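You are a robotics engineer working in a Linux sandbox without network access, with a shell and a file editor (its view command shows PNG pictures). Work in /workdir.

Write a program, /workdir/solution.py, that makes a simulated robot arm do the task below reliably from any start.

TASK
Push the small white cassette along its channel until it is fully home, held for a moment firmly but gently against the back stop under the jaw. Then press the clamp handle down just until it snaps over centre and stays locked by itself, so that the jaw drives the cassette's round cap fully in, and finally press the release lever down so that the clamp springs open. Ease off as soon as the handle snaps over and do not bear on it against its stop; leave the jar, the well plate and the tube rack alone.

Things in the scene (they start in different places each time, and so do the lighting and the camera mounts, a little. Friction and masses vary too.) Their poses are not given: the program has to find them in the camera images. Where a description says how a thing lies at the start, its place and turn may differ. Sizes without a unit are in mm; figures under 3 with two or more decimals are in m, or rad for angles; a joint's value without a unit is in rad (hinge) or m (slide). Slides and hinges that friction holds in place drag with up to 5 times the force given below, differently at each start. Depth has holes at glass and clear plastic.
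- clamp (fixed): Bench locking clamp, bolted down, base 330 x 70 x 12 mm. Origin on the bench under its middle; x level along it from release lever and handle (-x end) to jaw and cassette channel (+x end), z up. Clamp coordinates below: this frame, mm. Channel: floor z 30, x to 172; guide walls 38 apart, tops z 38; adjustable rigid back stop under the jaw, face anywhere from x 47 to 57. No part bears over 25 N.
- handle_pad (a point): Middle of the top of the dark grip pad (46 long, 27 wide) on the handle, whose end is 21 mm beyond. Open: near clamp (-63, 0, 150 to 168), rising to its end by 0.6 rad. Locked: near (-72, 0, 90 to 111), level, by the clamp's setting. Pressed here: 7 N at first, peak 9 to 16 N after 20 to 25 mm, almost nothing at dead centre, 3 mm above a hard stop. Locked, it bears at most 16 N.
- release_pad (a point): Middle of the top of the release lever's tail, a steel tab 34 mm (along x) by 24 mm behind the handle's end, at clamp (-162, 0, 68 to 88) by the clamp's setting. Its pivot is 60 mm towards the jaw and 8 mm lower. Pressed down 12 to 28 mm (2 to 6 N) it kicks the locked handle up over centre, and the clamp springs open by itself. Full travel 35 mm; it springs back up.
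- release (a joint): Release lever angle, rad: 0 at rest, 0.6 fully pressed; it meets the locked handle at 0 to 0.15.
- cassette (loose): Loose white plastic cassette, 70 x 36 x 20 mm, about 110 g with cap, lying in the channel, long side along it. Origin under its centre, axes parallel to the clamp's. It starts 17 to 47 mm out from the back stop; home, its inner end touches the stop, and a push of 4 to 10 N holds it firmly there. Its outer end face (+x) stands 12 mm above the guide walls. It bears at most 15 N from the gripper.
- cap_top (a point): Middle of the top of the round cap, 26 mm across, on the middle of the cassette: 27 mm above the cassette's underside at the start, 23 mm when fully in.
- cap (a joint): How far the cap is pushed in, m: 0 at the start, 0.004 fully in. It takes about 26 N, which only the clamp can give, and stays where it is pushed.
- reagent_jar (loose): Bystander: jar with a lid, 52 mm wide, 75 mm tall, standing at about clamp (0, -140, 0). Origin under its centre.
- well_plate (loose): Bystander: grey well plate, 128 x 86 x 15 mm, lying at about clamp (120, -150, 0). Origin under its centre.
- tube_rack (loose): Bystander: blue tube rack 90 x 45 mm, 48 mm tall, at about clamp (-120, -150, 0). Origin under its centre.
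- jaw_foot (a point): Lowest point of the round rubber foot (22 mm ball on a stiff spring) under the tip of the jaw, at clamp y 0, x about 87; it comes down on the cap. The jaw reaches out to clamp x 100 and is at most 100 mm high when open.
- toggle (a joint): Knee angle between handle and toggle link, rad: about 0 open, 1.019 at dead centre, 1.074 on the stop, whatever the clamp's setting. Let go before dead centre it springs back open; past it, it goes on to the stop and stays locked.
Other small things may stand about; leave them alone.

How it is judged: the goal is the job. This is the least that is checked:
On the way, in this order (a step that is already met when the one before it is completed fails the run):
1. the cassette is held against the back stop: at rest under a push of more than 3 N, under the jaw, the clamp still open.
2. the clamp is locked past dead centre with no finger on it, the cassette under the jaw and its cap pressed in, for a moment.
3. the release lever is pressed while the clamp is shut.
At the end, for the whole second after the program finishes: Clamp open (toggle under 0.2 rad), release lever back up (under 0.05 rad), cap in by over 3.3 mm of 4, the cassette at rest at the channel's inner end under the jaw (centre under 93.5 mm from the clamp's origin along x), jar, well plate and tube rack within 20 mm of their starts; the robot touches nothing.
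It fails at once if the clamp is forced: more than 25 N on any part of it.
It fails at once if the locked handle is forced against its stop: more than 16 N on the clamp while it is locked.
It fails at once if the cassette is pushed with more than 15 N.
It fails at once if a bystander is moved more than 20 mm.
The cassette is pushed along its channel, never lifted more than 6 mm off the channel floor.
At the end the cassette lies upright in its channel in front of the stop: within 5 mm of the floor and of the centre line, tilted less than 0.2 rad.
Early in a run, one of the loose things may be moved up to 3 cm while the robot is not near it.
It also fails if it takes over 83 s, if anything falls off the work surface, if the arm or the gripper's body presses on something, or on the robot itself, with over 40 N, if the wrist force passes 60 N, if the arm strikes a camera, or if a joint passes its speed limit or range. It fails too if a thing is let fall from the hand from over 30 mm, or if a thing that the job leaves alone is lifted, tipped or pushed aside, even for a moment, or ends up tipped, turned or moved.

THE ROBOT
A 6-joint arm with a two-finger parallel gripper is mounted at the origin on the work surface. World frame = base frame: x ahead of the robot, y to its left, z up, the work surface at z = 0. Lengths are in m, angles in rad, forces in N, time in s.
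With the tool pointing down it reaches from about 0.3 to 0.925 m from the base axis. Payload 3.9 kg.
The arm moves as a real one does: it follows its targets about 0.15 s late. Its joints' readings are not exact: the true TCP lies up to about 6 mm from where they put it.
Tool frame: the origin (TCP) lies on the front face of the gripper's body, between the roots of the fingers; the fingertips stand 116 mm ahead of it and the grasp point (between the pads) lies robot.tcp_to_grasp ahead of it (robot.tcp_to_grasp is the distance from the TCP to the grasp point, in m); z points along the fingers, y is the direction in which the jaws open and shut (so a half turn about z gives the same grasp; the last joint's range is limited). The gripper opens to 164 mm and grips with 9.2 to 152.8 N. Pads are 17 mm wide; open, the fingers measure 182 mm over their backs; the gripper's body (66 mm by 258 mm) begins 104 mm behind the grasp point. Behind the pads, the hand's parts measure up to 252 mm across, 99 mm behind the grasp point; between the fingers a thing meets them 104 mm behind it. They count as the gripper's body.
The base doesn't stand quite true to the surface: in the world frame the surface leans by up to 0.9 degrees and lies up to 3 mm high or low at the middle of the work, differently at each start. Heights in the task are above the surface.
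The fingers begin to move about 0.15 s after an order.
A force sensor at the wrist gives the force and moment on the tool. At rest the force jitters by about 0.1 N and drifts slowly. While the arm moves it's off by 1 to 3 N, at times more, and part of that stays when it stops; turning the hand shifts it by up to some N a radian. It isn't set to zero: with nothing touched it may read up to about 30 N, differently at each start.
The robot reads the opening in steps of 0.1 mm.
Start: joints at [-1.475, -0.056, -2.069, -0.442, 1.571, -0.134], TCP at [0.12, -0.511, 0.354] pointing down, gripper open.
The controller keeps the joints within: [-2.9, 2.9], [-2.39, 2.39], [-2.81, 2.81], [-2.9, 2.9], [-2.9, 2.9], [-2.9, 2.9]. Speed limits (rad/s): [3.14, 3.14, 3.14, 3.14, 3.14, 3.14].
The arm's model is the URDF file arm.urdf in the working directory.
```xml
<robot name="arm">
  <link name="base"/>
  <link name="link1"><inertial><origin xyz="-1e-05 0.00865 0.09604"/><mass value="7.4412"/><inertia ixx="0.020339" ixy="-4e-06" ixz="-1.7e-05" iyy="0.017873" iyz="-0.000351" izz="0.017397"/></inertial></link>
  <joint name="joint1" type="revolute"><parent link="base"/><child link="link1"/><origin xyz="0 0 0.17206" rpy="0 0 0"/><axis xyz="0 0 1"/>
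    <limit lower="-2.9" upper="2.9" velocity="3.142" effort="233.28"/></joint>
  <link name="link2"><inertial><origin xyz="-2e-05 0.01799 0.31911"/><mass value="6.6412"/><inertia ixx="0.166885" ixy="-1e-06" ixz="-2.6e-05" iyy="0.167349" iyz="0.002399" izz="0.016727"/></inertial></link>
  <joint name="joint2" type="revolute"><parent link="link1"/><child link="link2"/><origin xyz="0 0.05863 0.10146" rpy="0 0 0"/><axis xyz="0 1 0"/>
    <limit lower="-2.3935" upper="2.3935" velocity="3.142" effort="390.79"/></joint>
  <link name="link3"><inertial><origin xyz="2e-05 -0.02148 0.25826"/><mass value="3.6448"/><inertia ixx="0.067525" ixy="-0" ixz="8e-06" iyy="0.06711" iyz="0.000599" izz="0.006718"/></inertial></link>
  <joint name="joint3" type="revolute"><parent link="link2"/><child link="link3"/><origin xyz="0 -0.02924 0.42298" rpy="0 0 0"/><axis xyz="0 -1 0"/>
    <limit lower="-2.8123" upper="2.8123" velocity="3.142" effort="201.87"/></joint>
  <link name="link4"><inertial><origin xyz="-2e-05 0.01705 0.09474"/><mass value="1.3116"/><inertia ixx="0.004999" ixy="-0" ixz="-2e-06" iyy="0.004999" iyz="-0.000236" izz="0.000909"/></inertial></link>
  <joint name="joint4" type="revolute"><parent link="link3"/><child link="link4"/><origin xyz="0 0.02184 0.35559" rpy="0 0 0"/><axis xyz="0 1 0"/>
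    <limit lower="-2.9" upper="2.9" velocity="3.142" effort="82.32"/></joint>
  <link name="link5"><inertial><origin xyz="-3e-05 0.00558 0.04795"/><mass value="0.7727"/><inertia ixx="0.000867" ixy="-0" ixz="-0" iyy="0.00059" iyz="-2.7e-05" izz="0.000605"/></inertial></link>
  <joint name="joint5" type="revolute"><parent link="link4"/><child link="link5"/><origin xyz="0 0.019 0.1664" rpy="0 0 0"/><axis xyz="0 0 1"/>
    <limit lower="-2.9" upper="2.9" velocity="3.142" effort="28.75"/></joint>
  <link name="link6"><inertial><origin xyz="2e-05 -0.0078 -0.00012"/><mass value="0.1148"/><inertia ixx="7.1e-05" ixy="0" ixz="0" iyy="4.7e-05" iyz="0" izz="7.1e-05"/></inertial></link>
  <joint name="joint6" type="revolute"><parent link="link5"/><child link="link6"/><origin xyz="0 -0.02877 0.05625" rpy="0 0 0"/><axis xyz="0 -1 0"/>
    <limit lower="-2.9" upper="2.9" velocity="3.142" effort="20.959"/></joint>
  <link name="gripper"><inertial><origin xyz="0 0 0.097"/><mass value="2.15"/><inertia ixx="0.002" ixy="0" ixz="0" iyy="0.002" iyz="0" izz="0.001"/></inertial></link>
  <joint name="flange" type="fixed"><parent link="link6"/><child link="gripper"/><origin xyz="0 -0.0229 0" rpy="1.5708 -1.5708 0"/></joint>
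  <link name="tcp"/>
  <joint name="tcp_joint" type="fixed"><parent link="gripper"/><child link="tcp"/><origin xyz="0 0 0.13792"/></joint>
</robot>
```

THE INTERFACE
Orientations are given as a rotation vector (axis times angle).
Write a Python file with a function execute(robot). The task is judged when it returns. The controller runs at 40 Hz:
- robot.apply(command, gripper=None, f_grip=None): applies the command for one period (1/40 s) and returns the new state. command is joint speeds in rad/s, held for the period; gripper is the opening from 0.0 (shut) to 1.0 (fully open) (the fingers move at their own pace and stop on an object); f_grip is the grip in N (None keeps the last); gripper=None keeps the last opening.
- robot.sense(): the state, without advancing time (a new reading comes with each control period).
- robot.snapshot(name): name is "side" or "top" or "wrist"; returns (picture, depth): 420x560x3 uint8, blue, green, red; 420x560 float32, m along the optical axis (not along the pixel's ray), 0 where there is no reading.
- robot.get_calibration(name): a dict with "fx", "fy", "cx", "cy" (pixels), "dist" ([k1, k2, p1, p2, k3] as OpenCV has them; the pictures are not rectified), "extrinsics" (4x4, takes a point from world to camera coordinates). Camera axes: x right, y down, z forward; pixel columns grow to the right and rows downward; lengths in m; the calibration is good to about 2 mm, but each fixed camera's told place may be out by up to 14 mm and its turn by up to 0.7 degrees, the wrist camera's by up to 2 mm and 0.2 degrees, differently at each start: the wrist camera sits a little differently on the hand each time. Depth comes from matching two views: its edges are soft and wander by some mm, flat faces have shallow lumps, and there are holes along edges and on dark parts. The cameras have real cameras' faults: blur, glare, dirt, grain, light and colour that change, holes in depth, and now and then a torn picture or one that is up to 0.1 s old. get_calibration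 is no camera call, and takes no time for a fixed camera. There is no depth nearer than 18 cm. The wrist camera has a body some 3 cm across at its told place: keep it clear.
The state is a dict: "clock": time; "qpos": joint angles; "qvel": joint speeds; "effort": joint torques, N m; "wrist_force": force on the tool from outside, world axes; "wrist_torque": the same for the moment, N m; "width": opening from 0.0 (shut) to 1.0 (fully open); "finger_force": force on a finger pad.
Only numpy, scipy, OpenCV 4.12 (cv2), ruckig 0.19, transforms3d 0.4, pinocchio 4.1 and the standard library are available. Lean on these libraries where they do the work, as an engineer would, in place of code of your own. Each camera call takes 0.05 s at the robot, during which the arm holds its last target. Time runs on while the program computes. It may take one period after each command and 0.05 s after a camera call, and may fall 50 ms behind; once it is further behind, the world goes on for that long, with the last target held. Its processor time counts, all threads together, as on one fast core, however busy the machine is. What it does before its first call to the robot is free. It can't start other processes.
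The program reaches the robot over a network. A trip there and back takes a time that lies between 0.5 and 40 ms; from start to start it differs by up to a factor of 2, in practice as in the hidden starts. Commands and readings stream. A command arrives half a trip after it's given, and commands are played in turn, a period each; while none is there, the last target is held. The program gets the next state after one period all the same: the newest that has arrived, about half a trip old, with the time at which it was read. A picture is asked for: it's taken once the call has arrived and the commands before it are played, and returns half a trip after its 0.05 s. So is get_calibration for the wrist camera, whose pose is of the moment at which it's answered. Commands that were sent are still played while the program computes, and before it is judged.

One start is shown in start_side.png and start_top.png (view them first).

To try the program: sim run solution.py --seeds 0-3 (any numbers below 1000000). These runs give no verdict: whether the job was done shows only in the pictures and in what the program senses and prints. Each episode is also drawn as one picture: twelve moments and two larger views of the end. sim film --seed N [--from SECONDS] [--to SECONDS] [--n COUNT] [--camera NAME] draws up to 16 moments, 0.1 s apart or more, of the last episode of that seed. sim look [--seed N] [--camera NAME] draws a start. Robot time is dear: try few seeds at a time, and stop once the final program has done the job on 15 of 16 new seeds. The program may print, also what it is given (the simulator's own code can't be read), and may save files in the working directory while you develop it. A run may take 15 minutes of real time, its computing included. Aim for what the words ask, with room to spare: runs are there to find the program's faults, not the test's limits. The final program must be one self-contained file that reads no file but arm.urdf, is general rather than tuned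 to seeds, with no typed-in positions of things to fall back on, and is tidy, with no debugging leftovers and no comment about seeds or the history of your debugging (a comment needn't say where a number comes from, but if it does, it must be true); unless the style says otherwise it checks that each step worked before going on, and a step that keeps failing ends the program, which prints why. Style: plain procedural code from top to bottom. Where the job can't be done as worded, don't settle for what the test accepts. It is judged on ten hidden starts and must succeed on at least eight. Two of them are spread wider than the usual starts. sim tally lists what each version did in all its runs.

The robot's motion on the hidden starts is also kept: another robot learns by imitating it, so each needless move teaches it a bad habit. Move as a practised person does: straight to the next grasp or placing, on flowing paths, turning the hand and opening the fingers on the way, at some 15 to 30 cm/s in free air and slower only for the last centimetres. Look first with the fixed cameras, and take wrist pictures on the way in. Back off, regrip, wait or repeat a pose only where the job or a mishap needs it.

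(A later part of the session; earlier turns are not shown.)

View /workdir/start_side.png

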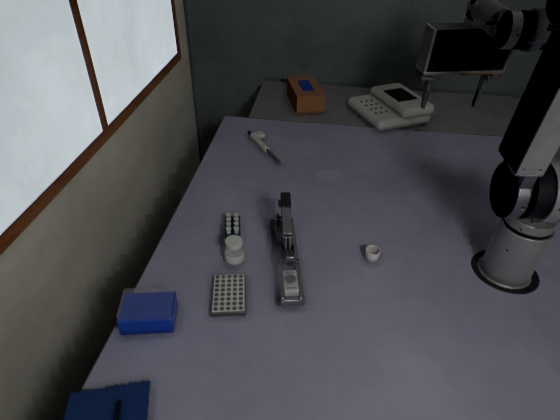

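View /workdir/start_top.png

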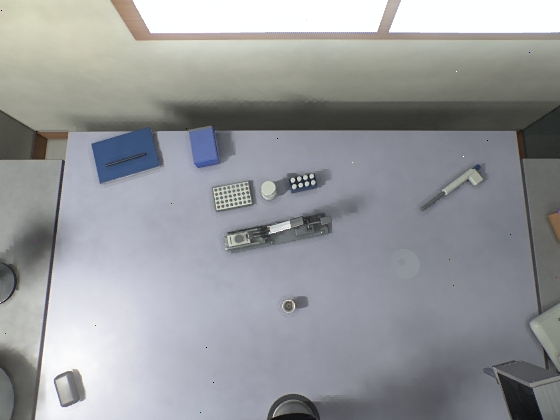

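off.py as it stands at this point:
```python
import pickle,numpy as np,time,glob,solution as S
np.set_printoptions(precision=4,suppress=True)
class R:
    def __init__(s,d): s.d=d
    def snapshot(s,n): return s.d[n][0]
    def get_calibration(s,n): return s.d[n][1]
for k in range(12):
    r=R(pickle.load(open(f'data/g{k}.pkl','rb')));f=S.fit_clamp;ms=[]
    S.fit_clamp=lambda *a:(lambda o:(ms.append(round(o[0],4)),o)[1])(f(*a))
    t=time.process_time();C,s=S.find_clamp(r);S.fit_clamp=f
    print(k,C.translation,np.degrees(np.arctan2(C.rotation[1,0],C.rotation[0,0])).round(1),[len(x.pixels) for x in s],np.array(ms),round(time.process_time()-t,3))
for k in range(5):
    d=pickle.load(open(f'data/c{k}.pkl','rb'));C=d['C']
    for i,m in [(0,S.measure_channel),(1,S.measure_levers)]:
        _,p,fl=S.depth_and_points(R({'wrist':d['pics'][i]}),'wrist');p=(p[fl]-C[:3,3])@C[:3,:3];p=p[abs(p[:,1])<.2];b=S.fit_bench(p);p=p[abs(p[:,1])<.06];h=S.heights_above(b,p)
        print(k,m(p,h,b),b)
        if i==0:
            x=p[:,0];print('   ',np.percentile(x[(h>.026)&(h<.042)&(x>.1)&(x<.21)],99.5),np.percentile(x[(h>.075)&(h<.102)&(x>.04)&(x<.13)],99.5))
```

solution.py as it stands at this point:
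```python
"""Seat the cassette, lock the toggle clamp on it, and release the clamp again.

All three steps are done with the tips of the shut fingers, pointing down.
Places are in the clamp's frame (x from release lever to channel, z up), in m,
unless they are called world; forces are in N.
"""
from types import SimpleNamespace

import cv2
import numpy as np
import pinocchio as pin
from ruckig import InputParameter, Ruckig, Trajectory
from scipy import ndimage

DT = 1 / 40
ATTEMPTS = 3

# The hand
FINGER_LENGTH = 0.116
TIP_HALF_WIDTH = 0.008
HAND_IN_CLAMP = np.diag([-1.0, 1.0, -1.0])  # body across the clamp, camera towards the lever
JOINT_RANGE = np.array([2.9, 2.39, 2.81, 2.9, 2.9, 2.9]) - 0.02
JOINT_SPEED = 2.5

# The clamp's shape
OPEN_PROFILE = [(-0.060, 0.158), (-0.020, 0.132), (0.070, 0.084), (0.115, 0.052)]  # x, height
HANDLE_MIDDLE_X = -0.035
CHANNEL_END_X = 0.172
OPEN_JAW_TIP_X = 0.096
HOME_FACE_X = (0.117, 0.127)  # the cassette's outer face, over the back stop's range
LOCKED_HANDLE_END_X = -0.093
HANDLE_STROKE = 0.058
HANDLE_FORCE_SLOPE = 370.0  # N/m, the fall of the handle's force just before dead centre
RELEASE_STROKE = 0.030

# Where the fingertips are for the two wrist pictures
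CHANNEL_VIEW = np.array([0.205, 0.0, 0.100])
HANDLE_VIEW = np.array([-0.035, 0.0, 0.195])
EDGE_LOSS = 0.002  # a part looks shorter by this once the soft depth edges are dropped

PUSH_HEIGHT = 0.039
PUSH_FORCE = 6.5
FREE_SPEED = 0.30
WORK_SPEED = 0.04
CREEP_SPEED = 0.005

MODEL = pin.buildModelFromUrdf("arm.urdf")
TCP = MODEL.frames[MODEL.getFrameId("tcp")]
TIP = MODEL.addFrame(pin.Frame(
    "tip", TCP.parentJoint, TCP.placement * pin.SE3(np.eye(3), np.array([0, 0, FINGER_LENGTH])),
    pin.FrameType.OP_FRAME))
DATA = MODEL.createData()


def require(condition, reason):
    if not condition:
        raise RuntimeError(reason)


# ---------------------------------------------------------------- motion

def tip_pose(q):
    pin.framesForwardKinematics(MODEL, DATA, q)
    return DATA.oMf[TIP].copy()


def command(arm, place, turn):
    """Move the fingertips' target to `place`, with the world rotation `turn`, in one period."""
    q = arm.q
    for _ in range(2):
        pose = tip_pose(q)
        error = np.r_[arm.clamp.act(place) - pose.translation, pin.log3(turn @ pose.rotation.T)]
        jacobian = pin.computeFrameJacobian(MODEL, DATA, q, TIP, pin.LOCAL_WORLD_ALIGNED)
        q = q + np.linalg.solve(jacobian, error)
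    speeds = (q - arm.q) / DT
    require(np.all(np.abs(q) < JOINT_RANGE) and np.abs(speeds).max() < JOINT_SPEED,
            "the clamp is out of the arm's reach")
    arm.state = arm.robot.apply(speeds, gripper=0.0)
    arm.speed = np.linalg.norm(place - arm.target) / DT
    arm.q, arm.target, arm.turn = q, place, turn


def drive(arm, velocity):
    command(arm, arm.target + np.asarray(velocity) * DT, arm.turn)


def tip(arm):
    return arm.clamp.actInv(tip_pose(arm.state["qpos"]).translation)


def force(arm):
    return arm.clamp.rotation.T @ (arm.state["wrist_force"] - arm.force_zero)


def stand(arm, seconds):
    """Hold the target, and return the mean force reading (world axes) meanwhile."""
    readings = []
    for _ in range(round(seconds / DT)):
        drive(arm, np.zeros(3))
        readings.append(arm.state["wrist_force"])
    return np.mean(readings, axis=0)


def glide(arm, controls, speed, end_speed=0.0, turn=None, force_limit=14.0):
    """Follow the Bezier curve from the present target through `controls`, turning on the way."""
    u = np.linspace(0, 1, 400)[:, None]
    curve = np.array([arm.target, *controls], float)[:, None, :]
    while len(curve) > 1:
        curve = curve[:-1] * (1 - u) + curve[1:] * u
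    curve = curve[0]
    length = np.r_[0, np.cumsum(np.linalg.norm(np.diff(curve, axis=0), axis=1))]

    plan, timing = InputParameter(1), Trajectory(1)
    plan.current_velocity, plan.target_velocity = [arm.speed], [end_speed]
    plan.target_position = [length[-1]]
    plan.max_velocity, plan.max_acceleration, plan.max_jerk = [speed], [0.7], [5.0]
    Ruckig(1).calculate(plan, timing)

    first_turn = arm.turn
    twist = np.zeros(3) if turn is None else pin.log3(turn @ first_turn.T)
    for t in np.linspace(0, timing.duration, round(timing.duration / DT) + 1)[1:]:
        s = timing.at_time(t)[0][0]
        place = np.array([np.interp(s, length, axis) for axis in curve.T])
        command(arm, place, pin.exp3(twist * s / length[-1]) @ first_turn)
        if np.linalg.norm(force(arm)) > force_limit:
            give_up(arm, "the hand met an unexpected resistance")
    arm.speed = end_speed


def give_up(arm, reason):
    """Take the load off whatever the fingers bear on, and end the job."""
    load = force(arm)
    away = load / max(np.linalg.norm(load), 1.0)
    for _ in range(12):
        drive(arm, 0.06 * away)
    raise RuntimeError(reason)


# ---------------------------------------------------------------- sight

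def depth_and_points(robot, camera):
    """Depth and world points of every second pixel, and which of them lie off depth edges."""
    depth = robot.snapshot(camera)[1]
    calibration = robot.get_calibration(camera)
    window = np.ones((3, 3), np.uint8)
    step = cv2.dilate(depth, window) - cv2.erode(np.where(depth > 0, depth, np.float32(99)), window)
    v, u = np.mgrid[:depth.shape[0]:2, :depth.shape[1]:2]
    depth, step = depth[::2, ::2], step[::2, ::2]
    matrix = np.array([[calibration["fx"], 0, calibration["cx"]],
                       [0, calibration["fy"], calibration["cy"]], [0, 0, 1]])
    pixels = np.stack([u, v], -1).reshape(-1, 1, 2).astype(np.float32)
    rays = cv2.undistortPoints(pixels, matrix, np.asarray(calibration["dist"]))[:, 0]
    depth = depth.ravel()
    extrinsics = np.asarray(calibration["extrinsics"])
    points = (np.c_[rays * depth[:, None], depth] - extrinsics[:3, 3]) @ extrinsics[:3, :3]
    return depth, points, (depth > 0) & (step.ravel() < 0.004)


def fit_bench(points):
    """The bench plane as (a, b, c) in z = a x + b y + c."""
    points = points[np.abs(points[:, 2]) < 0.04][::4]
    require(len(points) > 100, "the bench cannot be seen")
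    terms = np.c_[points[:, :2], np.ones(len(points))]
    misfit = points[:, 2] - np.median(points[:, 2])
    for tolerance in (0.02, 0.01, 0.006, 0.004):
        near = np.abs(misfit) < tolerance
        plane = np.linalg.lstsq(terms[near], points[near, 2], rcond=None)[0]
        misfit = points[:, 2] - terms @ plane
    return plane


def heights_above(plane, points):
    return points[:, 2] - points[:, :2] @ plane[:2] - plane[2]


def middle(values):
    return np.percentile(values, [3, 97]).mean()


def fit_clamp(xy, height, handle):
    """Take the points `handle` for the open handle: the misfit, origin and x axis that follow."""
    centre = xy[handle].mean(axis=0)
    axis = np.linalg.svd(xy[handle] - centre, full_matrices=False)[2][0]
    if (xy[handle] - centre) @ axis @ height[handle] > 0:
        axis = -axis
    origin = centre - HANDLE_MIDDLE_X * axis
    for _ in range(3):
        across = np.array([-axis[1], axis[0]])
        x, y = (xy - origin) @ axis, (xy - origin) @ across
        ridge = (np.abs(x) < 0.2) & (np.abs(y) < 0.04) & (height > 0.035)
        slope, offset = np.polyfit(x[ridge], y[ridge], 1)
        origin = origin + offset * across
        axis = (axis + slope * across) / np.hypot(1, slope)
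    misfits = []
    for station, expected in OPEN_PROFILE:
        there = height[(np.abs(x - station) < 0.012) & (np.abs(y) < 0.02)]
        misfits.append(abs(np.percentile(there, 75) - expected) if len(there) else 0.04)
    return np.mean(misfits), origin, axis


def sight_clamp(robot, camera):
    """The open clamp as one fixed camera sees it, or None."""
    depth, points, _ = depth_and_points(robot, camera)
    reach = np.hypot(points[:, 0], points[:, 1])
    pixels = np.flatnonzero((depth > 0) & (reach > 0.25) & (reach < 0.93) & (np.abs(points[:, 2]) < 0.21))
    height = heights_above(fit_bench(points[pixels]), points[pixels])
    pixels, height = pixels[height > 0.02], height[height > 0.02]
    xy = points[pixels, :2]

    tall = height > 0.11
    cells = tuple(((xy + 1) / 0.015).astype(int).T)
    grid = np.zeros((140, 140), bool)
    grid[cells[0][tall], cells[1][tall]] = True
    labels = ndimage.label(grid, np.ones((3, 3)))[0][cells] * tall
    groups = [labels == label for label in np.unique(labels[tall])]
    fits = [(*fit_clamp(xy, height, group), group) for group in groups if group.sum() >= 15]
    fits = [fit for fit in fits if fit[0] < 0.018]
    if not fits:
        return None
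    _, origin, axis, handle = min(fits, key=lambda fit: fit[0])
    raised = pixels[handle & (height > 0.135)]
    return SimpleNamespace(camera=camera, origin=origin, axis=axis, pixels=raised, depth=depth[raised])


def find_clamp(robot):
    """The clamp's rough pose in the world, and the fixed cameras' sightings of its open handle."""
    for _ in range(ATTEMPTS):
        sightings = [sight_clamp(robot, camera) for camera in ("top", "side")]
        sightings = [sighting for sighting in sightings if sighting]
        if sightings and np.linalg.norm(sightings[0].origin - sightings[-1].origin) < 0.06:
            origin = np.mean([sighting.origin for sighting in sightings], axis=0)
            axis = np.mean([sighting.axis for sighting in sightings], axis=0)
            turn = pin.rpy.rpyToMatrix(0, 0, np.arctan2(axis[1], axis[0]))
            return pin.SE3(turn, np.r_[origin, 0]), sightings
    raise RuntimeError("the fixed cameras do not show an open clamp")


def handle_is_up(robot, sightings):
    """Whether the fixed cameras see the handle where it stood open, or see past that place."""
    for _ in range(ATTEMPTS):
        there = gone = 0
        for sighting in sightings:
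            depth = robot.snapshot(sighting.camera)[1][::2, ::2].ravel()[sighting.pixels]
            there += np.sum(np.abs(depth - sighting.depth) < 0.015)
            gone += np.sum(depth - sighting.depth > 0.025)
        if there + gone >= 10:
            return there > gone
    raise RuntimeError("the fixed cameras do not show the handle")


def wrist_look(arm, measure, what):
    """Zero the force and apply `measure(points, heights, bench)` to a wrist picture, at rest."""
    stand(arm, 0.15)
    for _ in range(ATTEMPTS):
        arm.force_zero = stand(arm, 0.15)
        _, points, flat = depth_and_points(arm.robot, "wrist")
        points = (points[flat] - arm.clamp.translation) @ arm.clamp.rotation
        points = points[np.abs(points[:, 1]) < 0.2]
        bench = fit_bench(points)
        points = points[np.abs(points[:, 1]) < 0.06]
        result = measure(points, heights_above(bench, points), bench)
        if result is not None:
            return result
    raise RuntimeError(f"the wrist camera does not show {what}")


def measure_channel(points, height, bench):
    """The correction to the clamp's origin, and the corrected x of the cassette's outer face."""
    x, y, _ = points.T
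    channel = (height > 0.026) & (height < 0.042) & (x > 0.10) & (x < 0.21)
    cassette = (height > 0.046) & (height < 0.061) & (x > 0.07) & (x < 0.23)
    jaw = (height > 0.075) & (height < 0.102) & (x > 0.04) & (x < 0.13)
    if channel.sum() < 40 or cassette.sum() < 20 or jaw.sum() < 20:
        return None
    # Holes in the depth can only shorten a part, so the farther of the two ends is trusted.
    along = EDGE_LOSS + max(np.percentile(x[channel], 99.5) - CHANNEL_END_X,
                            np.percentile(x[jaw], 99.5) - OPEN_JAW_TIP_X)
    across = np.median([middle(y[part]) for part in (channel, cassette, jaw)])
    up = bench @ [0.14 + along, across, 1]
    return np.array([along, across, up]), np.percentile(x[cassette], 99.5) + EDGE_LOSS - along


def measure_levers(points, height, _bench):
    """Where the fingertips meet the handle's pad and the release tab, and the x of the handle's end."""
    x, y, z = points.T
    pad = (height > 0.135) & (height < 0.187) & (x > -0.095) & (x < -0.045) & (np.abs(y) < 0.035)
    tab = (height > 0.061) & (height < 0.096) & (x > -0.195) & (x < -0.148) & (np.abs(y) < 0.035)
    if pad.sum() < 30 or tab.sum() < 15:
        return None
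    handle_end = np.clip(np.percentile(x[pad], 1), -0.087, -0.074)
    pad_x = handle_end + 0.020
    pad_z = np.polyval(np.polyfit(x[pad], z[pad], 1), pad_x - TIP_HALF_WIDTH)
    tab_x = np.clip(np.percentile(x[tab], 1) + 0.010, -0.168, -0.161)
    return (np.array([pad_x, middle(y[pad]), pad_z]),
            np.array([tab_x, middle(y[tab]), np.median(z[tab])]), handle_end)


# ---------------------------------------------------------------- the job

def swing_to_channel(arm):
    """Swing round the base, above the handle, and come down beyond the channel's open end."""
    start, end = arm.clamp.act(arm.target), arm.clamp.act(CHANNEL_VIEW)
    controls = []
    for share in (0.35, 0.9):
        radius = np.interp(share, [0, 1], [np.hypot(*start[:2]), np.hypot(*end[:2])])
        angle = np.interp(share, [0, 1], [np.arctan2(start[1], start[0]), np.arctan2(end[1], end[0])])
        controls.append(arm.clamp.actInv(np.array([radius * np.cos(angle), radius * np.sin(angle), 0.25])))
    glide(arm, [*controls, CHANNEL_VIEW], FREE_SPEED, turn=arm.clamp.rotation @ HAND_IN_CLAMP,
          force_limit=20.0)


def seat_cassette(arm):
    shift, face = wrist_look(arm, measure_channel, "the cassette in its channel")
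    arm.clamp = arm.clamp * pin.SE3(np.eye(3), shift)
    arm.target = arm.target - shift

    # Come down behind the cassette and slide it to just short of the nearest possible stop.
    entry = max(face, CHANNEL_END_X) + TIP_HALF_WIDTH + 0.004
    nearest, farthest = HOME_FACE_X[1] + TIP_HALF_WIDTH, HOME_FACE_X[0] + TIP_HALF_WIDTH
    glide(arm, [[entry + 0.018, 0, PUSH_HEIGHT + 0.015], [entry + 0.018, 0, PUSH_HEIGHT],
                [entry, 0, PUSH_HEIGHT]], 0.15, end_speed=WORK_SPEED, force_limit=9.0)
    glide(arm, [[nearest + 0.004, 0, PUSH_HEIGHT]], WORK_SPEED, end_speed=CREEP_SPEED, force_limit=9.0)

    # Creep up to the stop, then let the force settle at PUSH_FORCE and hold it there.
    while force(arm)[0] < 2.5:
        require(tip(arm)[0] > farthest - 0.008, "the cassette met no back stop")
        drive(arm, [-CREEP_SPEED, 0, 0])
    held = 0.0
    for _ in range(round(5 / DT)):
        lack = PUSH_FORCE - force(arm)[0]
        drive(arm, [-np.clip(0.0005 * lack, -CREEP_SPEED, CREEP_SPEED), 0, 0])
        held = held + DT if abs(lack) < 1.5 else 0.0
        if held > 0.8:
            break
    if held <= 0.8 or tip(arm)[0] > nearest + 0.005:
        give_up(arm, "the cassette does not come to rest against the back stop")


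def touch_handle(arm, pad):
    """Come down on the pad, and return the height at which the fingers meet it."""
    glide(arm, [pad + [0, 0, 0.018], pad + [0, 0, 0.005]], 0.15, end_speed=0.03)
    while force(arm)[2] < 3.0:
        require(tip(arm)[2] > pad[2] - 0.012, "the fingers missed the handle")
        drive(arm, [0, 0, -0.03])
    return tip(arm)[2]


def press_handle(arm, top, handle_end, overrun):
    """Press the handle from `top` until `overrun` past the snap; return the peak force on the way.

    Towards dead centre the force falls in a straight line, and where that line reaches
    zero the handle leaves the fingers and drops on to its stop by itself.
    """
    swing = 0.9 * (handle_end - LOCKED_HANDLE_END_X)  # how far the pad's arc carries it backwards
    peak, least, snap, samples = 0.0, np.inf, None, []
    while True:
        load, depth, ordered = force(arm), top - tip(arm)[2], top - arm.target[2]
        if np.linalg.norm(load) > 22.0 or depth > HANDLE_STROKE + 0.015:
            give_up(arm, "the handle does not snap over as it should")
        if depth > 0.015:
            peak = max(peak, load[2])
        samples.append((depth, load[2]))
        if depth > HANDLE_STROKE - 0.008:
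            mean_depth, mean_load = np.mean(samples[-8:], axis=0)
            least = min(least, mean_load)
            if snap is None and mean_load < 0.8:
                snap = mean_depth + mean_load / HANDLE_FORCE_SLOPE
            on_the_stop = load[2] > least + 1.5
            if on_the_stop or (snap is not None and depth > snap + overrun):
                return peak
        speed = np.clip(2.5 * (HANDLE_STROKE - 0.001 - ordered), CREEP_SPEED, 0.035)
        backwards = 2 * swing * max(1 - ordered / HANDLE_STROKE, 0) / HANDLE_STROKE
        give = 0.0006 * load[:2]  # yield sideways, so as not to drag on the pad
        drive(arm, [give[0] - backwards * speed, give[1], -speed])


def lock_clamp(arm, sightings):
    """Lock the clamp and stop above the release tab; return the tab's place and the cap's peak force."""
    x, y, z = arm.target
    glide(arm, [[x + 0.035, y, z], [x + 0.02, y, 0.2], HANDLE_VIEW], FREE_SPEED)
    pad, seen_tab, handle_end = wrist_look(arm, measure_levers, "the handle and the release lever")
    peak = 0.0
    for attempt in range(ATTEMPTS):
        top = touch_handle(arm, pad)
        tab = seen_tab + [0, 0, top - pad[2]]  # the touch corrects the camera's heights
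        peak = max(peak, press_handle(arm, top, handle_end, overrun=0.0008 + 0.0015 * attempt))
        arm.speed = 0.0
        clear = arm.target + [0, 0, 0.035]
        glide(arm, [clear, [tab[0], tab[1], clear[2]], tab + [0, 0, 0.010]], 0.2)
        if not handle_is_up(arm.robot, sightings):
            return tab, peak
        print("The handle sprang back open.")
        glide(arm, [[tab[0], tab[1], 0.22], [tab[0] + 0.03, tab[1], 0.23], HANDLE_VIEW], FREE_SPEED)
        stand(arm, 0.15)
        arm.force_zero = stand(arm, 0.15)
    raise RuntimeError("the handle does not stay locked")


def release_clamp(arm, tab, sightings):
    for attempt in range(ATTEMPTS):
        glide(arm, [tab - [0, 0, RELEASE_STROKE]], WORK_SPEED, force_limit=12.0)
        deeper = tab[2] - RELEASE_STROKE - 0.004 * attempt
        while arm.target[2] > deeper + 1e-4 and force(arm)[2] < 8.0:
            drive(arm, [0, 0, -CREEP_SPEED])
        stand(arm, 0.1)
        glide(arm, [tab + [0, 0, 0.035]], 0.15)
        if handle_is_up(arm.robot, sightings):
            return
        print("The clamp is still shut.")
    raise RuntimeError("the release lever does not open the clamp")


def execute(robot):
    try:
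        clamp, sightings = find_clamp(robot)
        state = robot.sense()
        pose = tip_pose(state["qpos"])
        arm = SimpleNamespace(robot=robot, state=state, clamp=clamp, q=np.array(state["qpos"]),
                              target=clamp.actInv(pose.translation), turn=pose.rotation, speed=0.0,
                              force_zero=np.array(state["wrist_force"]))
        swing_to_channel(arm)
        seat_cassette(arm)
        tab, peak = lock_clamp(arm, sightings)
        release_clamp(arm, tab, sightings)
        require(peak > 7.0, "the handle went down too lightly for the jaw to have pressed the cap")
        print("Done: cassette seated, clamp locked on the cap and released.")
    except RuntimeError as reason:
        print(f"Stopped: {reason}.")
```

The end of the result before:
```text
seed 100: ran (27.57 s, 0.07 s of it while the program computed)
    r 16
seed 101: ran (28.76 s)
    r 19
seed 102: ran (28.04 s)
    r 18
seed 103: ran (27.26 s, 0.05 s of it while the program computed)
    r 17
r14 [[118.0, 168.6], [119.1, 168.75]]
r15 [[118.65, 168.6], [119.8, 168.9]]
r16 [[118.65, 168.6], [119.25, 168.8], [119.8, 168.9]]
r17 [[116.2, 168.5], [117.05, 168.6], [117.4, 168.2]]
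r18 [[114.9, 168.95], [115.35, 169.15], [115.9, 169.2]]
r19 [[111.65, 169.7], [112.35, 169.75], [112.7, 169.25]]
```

```bash
cd /workdir; python3 - <<'E'
s=open('solution.py').read()
def rep(a,b):
    global s
    assert a in s,a
    s=s.replace(a,b)
rep("HANDLE_MIDDLE_X = -0.035","HANDLE_MIDDLE_X = -0.040")
rep("""(height > 0.035)
        slope""","""(height > 0.035)
        if ridge.sum() < 40:
            return np.inf, origin, axis
        slope""")
rep('''def seat_cassette(arm):
''','''def seat_cassette(arm):
    """Push the cassette home and hold it against the back stop."""
''')
rep('''def release_clamp(arm, tab, sightings):
''','''def release_clamp(arm, tab, sightings):
    """Press the release tab and lift off it; if the clamp stays shut, feel for a deeper stroke."""
''')
open('solution.py','w').write(s)
E
python3 off.py | head -12; sim run solution.py --seeds 2000-2007 | grep -v -e printed; sed -n '/the job$/,$p' solution.py
```

```text
0 [ 0.5945 -0.054   0.    ] 74.9 [29, 43] [0.0025 0.003 ] 0.068
1 [ 0.4935 -0.0111  0.    ] 105.7 [26, 39] [0.0028 0.0062] 0.046
2 [ 0.5999 -0.0219  0.    ] 91.8 [33, 37] [0.0031 0.0025] 0.033
3 [ 0.6277 -0.0794  0.    ] 81.7 [36, 25] [0.0048 0.0081] 0.035
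4 [ 0.5902 -0.0009  0.    ] 75.8 [20, 40] [0.0062 0.005 ] 0.035
5 [0.4952 0.0814 0.    ] 75.3 [30, 45] [0.0018 0.0024] 0.037
6 [ 0.6145 -0.0059  0.    ] 85.7 [32, 29] [0.0027 0.0052] 0.037
7 [0.5063 0.0882 0.    ] 100.4 [21, 37] [0.0037 0.0039] 0.037
8 [0.4518 0.0622 0.    ] 80.2 [31, 55] [0.0036 0.0021] 0.036
9 [0.61  0.081 0.   ] 100.1 [29, 57] [0.0034 0.0055] 0.037
10 [ 0.5974 -0.0816  0.    ] 78.1 [27, 27] [0.0045 0.0083] 0.038
11 [0.4768 0.0246 0.    ] 74.7 [33, 50] [0.042  0.0014 0.0025] 0.048
seed 2000: ran (19.58 s)
  peaks (forces smoothed over 0.04 s; joint_speed as a share of its limit): {'wrist_N': 11.22, 'joint_speed': 0.25}
    Done: cassette seated, clamp locked on the cap and released.
seed 2001: ran (19.93 s)
  peaks (forces smoothed over 0.04 s; joint_speed as a share of its limit): {'wrist_N': 11.4, 'joint_speed': 0.28}
    Done: cassette seated, clamp locked on the cap and released.
seed 2002: ran (19.48 s)
  peaks (forces smoothed over 0.04 s; joint_speed as a share of its limit): {'wrist_N': 11.14, 'joint_speed': 0.23}
    Done: cassette seated, clamp locked on the cap and released.
seed 2003: ran (18.68 s)
  peaks (forces smoothed over 0.04 s; joint_speed as a share of its limit): {'wrist_N': 10.73, 'joint_speed': 0.34}
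    Done: cassette seated, clamp locked on the cap and released.
seed 2004: ran (18.83 s)
  peaks (forces smoothed over 0.04 s; joint_speed as a share of its limit): {'wrist_N': 10.43, 'joint_speed': 0.29}
    Done: cassette seated, clamp locked on the cap and released.
seed 2005: ran (19.61 s)
  peaks (forces smoothed over 0.04 s; joint_speed as a share of its limit): {'wrist_N': 10.81, 'joint_speed': 0.26}
    Done: cassette seated, clamp locked on the cap and released.
seed 2006: ran (19.98 s)
  peaks (forces smoothed over 0.04 s; joint_speed as a share of its limit): {'wrist_N': 10.72, 'joint_speed': 0.22}
    Done: cassette seated, clamp locked on the cap and released.
seed 2007: ran (19.81 s)
  peaks (forces smoothed over 0.04 s; joint_speed as a share of its limit): {'wrist_N': 11.36, 'joint_speed': 0.23}
    Done: cassette seated, clamp locked on the cap and released.
seed 2000 drawn, picture: /workdir/pics/film_48_2000.png
seed 2001 drawn, picture: /workdir/pics/film_48_2001.png
seed 2002 drawn, picture: /workdir/pics/film_48_2002.png
seed 2003 drawn, picture: /workdir/pics/film_48_2003.png
seed 2004 drawn, picture: /workdir/pics/film_48_2004.png
seed 2005 drawn, picture: /workdir/pics/film_48_2005.png
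seed 2006 drawn, picture: /workdir/pics/film_48_2006.png
seed 2007 drawn, picture: /workdir/pics/film_48_2007.png
8 run
# ---------------------------------------------------------------- the job

def swing_to_channel(arm):
    """Swing round the base, above the handle, and come down beyond the channel's open end."""
    start, end = arm.clamp.act(arm.target), arm.clamp.act(CHANNEL_VIEW)
    controls = []
    for share in (0.35, 0.9):
        radius = np.interp(share, [0, 1], [np.hypot(*start[:2]), np.hypot(*end[:2])])
        angle = np.interp(share, [0, 1], [np.arctan2(start[1], start[0]), np.arctan2(end[1], end[0])])
        controls.append(arm.clamp.actInv(np.array([radius * np.cos(angle), radius * np.sin(angle), 0.25])))
    glide(arm, [*controls, CHANNEL_VIEW], FREE_SPEED, turn=arm.clamp.rotation @ HAND_IN_CLAMP,
          force_limit=20.0)


def seat_cassette(arm):
    """Push the cassette home and hold it against the back stop."""
    shift, face = wrist_look(arm, measure_channel, "the cassette in its channel")
    arm.clamp = arm.clamp * pin.SE3(np.eye(3), shift)
    arm.target = arm.target - shift

    # Come down behind the cassette and slide it to just short of the nearest possible stop.
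    entry = max(face, CHANNEL_END_X) + TIP_HALF_WIDTH + 0.004
    nearest, farthest = HOME_FACE_X[1] + TIP_HALF_WIDTH, HOME_FACE_X[0] + TIP_HALF_WIDTH
    glide(arm, [[entry + 0.018, 0, PUSH_HEIGHT + 0.015], [entry + 0.018, 0, PUSH_HEIGHT],
                [entry, 0, PUSH_HEIGHT]], 0.15, end_speed=WORK_SPEED, force_limit=9.0)
    glide(arm, [[nearest + 0.004, 0, PUSH_HEIGHT]], WORK_SPEED, end_speed=CREEP_SPEED, force_limit=9.0)

    # Creep up to the stop, then let the force settle at PUSH_FORCE and hold it there.
    while force(arm)[0] < 2.5:
        require(tip(arm)[0] > farthest - 0.008, "the cassette met no back stop")
        drive(arm, [-CREEP_SPEED, 0, 0])
    held = 0.0
    for _ in range(round(5 / DT)):
        lack = PUSH_FORCE - force(arm)[0]
        drive(arm, [-np.clip(0.0005 * lack, -CREEP_SPEED, CREEP_SPEED), 0, 0])
        held = held + DT if abs(lack) < 1.5 else 0.0
        if held > 0.8:
            break
    if held <= 0.8 or tip(arm)[0] > nearest + 0.005:
        give_up(arm, "the cassette does not come to rest against the back stop")


def touch_handle(arm, pad):
    """Come down on the pad, and return the height at which the fingers meet it."""
    glide(arm, [pad + [0, 0, 0.018], pad + [0, 0, 0.005]], 0.15, end_speed=0.03)
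    while force(arm)[2] < 3.0:
        require(tip(arm)[2] > pad[2] - 0.012, "the fingers missed the handle")
        drive(arm, [0, 0, -0.03])
    return tip(arm)[2]


def press_handle(arm, top, handle_end, overrun):
    """Press the handle from `top` until `overrun` past the snap; return the peak force on the way.

    Towards dead centre the force falls in a straight line, and where that line reaches
    zero the handle leaves the fingers and drops on to its stop by itself.
    """
    swing = 0.9 * (handle_end - LOCKED_HANDLE_END_X)  # how far the pad's arc carries it backwards
    peak, least, snap, samples = 0.0, np.inf, None, []
    while True:
        load, depth, ordered = force(arm), top - tip(arm)[2], top - arm.target[2]
        if np.linalg.norm(load) > 22.0 or depth > HANDLE_STROKE + 0.015:
            give_up(arm, "the handle does not snap over as it should")
        if depth > 0.015:
            peak = max(peak, load[2])
        samples.append((depth, load[2]))
        if depth > HANDLE_STROKE - 0.008:
            mean_depth, mean_load = np.mean(samples[-8:], axis=0)
            least = min(least, mean_load)
            if snap is None and mean_load < 0.8:
                snap = mean_depth + mean_load / HANDLE_FORCE_SLOPE
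            on_the_stop = load[2] > least + 1.5
            if on_the_stop or (snap is not None and depth > snap + overrun):
                return peak
        speed = np.clip(2.5 * (HANDLE_STROKE - 0.001 - ordered), CREEP_SPEED, 0.035)
        backwards = 2 * swing * max(1 - ordered / HANDLE_STROKE, 0) / HANDLE_STROKE
        give = 0.0006 * load[:2]  # yield sideways, so as not to drag on the pad
        drive(arm, [give[0] - backwards * speed, give[1], -speed])


def lock_clamp(arm, sightings):
    """Lock the clamp and stop above the release tab; return the tab's place and the cap's peak force."""
    x, y, z = arm.target
    glide(arm, [[x + 0.035, y, z], [x + 0.02, y, 0.2], HANDLE_VIEW], FREE_SPEED)
    pad, seen_tab, handle_end = wrist_look(arm, measure_levers, "the handle and the release lever")
    peak = 0.0
    for attempt in range(ATTEMPTS):
        top = touch_handle(arm, pad)
        tab = seen_tab + [0, 0, top - pad[2]]  # the touch corrects the camera's heights
        peak = max(peak, press_handle(arm, top, handle_end, overrun=0.0008 + 0.0015 * attempt))
        arm.speed = 0.0
        clear = arm.target + [0, 0, 0.035]
        glide(arm, [clear, [tab[0], tab[1], clear[2]], tab + [0, 0, 0.010]], 0.2)
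        if not handle_is_up(arm.robot, sightings):
            return tab, peak
        print("The handle sprang back open.")
        glide(arm, [[tab[0], tab[1], 0.22], [tab[0] + 0.03, tab[1], 0.23], HANDLE_VIEW], FREE_SPEED)
        stand(arm, 0.15)
        arm.force_zero = stand(arm, 0.15)
    raise RuntimeError("the handle does not stay locked")


def release_clamp(arm, tab, sightings):
    """Press the release tab and lift off it; if the clamp stays shut, feel for a deeper stroke."""
    for attempt in range(ATTEMPTS):
        glide(arm, [tab - [0, 0, RELEASE_STROKE]], WORK_SPEED, force_limit=12.0)
        deeper = tab[2] - RELEASE_STROKE - 0.004 * attempt
        while arm.target[2] > deeper + 1e-4 and force(arm)[2] < 8.0:
            drive(arm, [0, 0, -CREEP_SPEED])
        stand(arm, 0.1)
        glide(arm, [tab + [0, 0, 0.035]], 0.15)
        if handle_is_up(arm.robot, sightings):
            return
        print("The clamp is still shut.")
    raise RuntimeError("the release lever does not open the clamp")


def execute(robot):
    try:
        clamp, sightings = find_clamp(robot)
        state = robot.sense()
        pose = tip_pose(state["qpos"])
        arm = SimpleNamespace(robot=robot, state=state, clamp=clamp, q=np.array(state["qpos"]),
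                              target=clamp.actInv(pose.translation), turn=pose.rotation, speed=0.0,
                              force_zero=np.array(state["wrist_force"]))
        swing_to_channel(arm)
        seat_cassette(arm)
        tab, peak = lock_clamp(arm, sightings)
        release_clamp(arm, tab, sightings)
        require(peak > 7.0, "the handle went down too lightly for the jaw to have pressed the cap")
        print("Done: cassette seated, clamp locked on the cap and released.")
    except RuntimeError as reason:
        print(f"Stopped: {reason}.")
```

```bash
cd /workdir; sim run solution.py --seeds 2008-2015 | grep -v -e printed -e drawn; sim tally | tail -15; python3 - <<'E'
import cv2,glob,numpy as np
ims=[]
for s in range(2000,2016):
    im=cv2.imread(sorted(glob.glob(f'pics/film_*_{s}.png'))[-1]);ims.append(cv2.resize(im[675+140:675+350,600+190:600+440],None,fx=1.8,fy=1.8,interpolation=cv2.INTER_CUBIC))
cv2.imwrite('pics/a.png',np.vstack([np.hstack(ims[i:i+4]) for i in range(0,16,4)]))
E
```

View /workdir/pics/a.png

View /workdir/pics/film_48_2003.png

```text
seed 2008: ran (20.06 s)
  peaks (forces smoothed over 0.04 s; joint_speed as a share of its limit): {'wrist_N': 11.49, 'joint_speed': 0.25}
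    Done: cassette seated, clamp locked on the cap and released.
seed 2009: ran (20.16 s)
  peaks (forces smoothed over 0.04 s; joint_speed as a share of its limit): {'wrist_N': 11.35, 'joint_speed': 0.26}
    Done: cassette seated, clamp locked on the cap and released.
seed 2010: ran (19.31 s)
  peaks (forces smoothed over 0.04 s; joint_speed as a share of its limit): {'wrist_N': 11.49, 'joint_speed': 0.27}
    Done: cassette seated, clamp locked on the cap and released.
seed 2011: ran (18.53 s)
  peaks (forces smoothed over 0.04 s; joint_speed as a share of its limit): {'wrist_N': 11.1, 'joint_speed': 0.31}
    Done: cassette seated, clamp locked on the cap and released.
seed 2012: ran (19.08 s)
  peaks (forces smoothed over 0.04 s; joint_speed as a share of its limit): {'wrist_N': 11.18, 'joint_speed': 0.25}
    Done: cassette seated, clamp locked on the cap and released.
seed 2013: ran (18.63 s)
  peaks (forces smoothed over 0.04 s; joint_speed as a share of its limit): {'wrist_N': 11.17, 'joint_speed': 0.41}
    Done: cassette seated, clamp locked on the cap and released.
seed 2014: ran (18.63 s)
  peaks (forces smoothed over 0.04 s; joint_speed as a share of its limit): {'wrist_N': 10.41, 'joint_speed': 0.24}
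    Done: cassette seated, clamp locked on the cap and released.
seed 2015: ran (19.93 s)
  peaks (forces smoothed over 0.04 s; joint_speed as a share of its limit): {'wrist_N': 10.84, 'joint_speed': 0.32}
    Done: cassette seated, clamp locked on the cap and released.
8 run
version 1, grab.py: 2 runs, on seeds 0-1; peak wrist force 0 N, highest fall 0 mm, largest shift of a thing to be left alone 0 mm
version 2, grab.py: 10 runs, on seeds 2-11; peak wrist force 0 N, highest fall 0 mm, largest shift of a thing to be left alone 0 mm
version 3, e1.py: 3 runs, on seeds 0-2; peak wrist force 4 N, highest fall 0 mm, largest shift of a thing to be left alone 0 mm
version 4, e2.py: 2 runs, on seeds 0-1; peak wrist force 14 N, highest fall 0 mm, largest shift of a thing to be left alone 0 mm
version 5, e3.py: 3 runs, on seeds 0-2; peak wrist force 14 N, highest fall 0 mm, largest shift of a thing to be left alone 0 mm
version 6, dev.py: 4 runs, on seeds 2-5; peak wrist force 12 N, highest fall 0 mm, largest shift of a thing to be left alone 0 mm
version 7, dev2.py: 1 runs, on seeds 6; peak wrist force 12 N, highest fall 0 mm, largest shift of a thing to be left alone 0 mm
version 8, dev2.py: 1 runs, on seeds 8; peak wrist force 11 N, highest fall 0 mm, largest shift of a thing to be left alone 0 mm
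version 9, dev.py: 8 runs, on seeds 100-107; peak wrist force 12 N, highest fall 0 mm, largest shift of a thing to be left alone 0 mm
version 10, dev2.py: 2 runs, on seeds 100,106; peak wrist force 12 N, highest fall 0 mm, largest shift of a thing to be left alone 0 mm
version 11, dev2.py: 4 runs, on seeds 100-103; peak wrist force 12 N, highest fall 0 mm, largest shift of a thing to be left alone 0 mm
version 12, solution.py as it stands: 16 runs, on seeds 2000-2015; peak wrist force 12 N, highest fall 0 mm, largest shift of a thing to be left alone 0 mm
```

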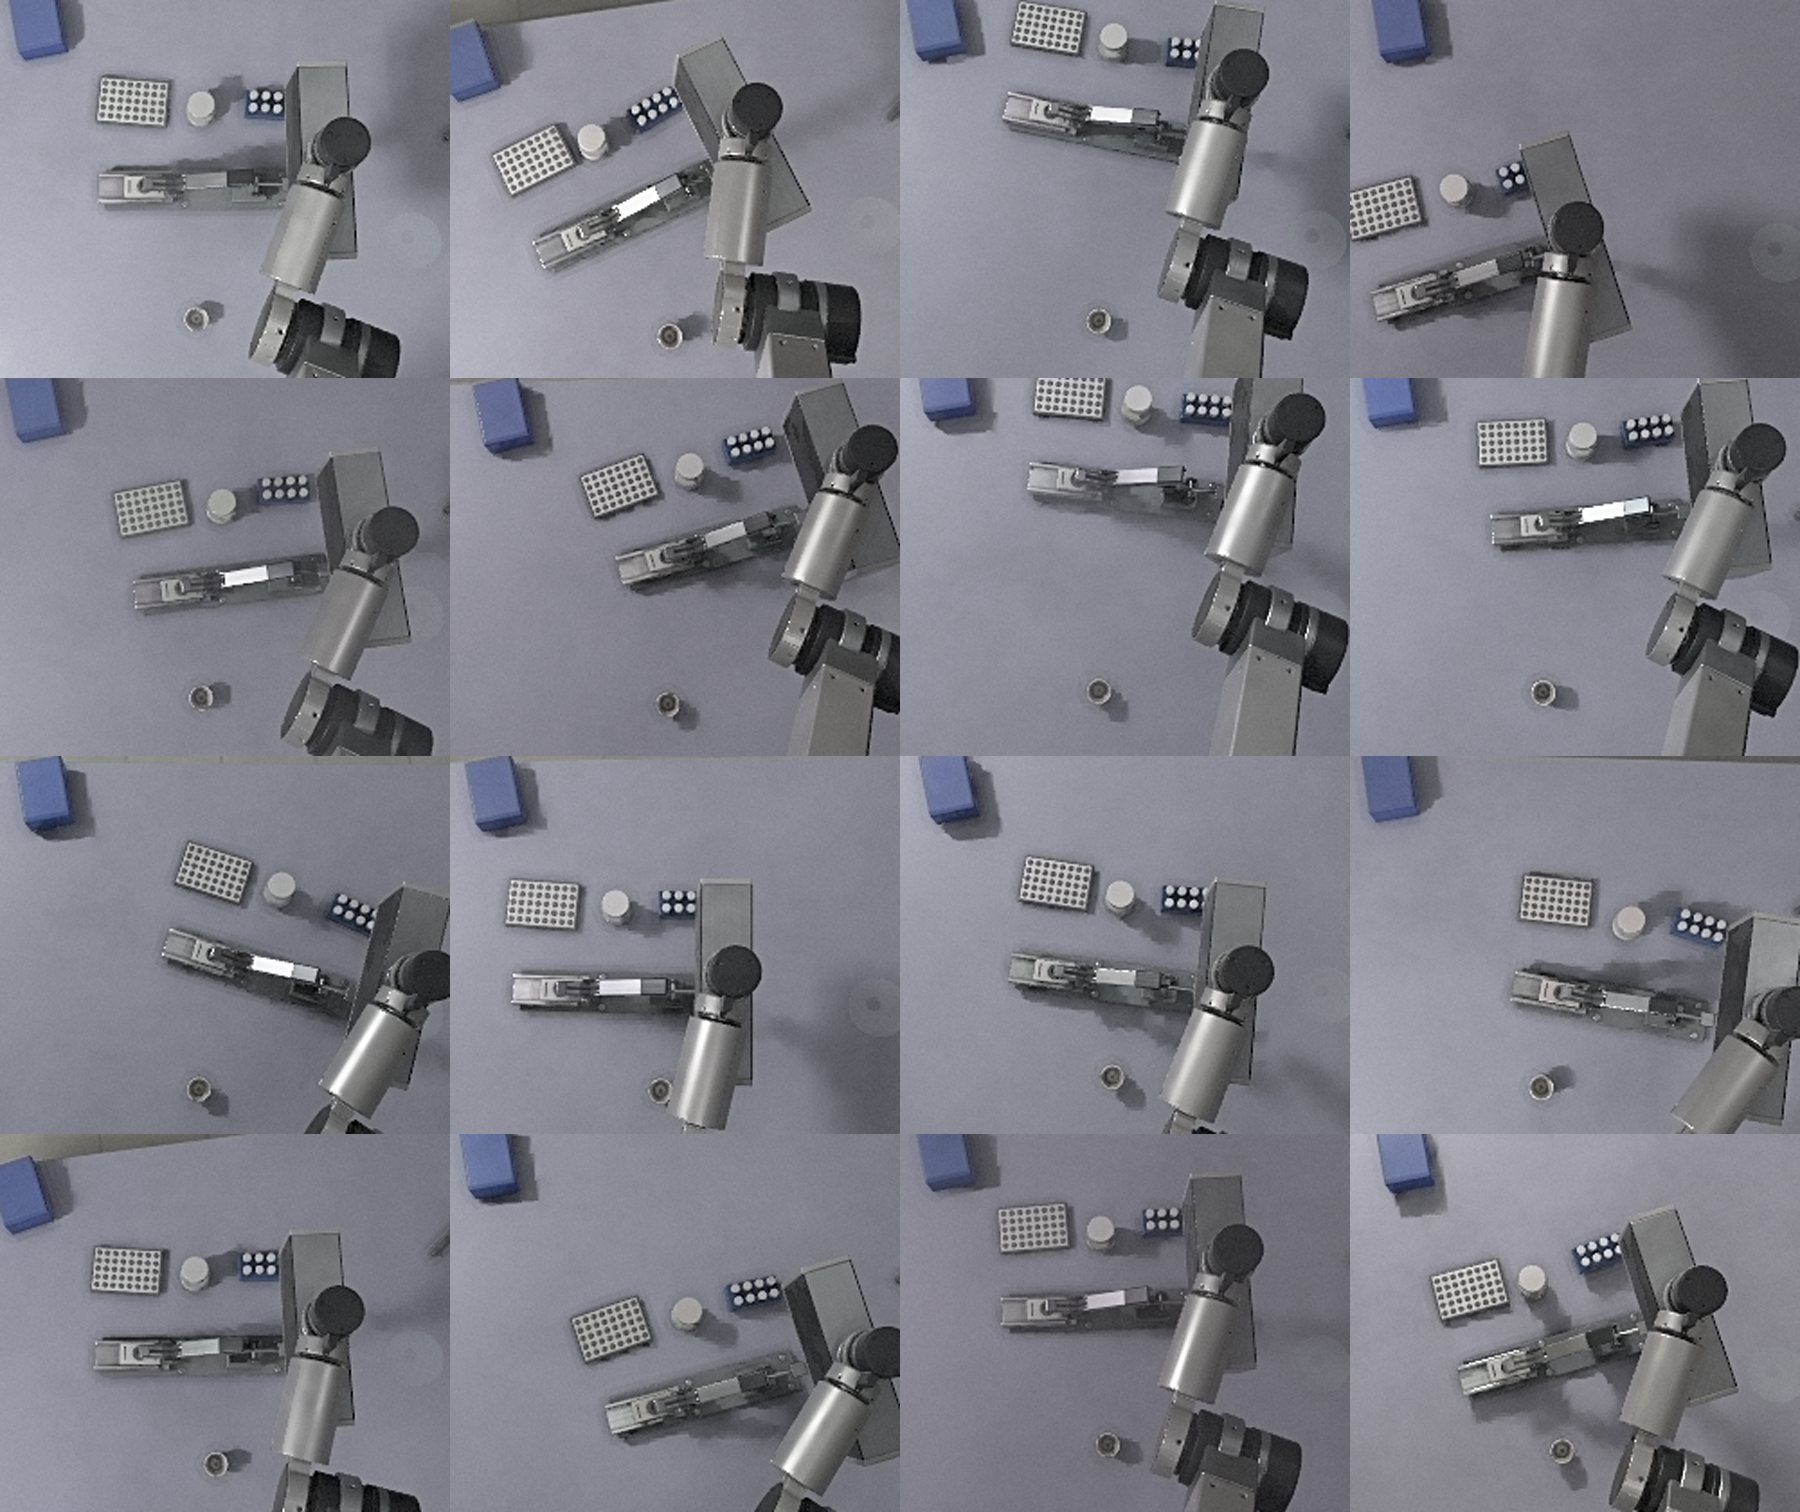

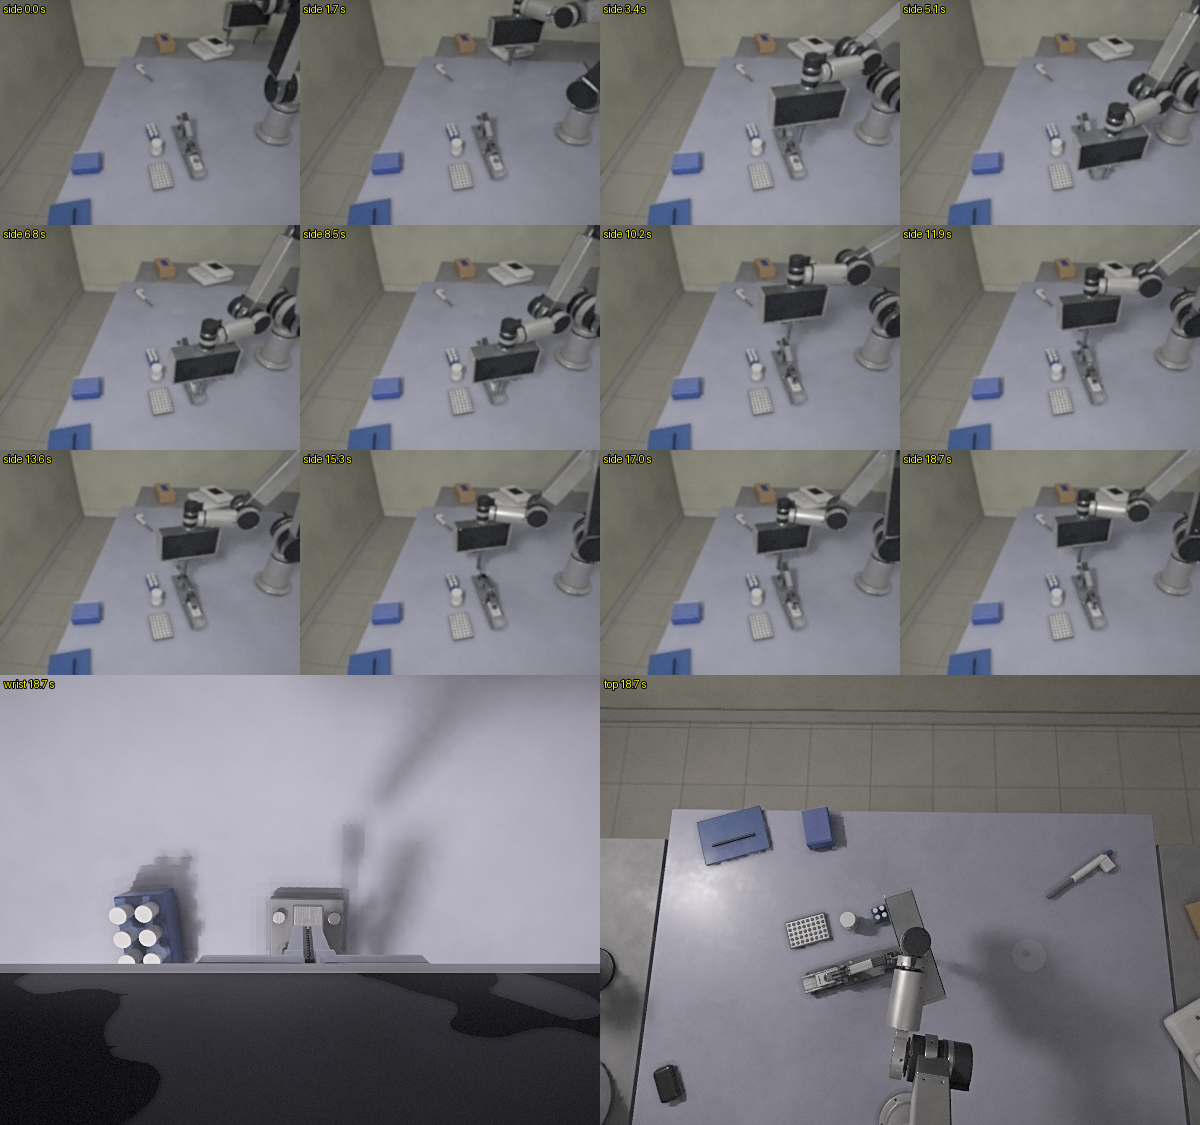

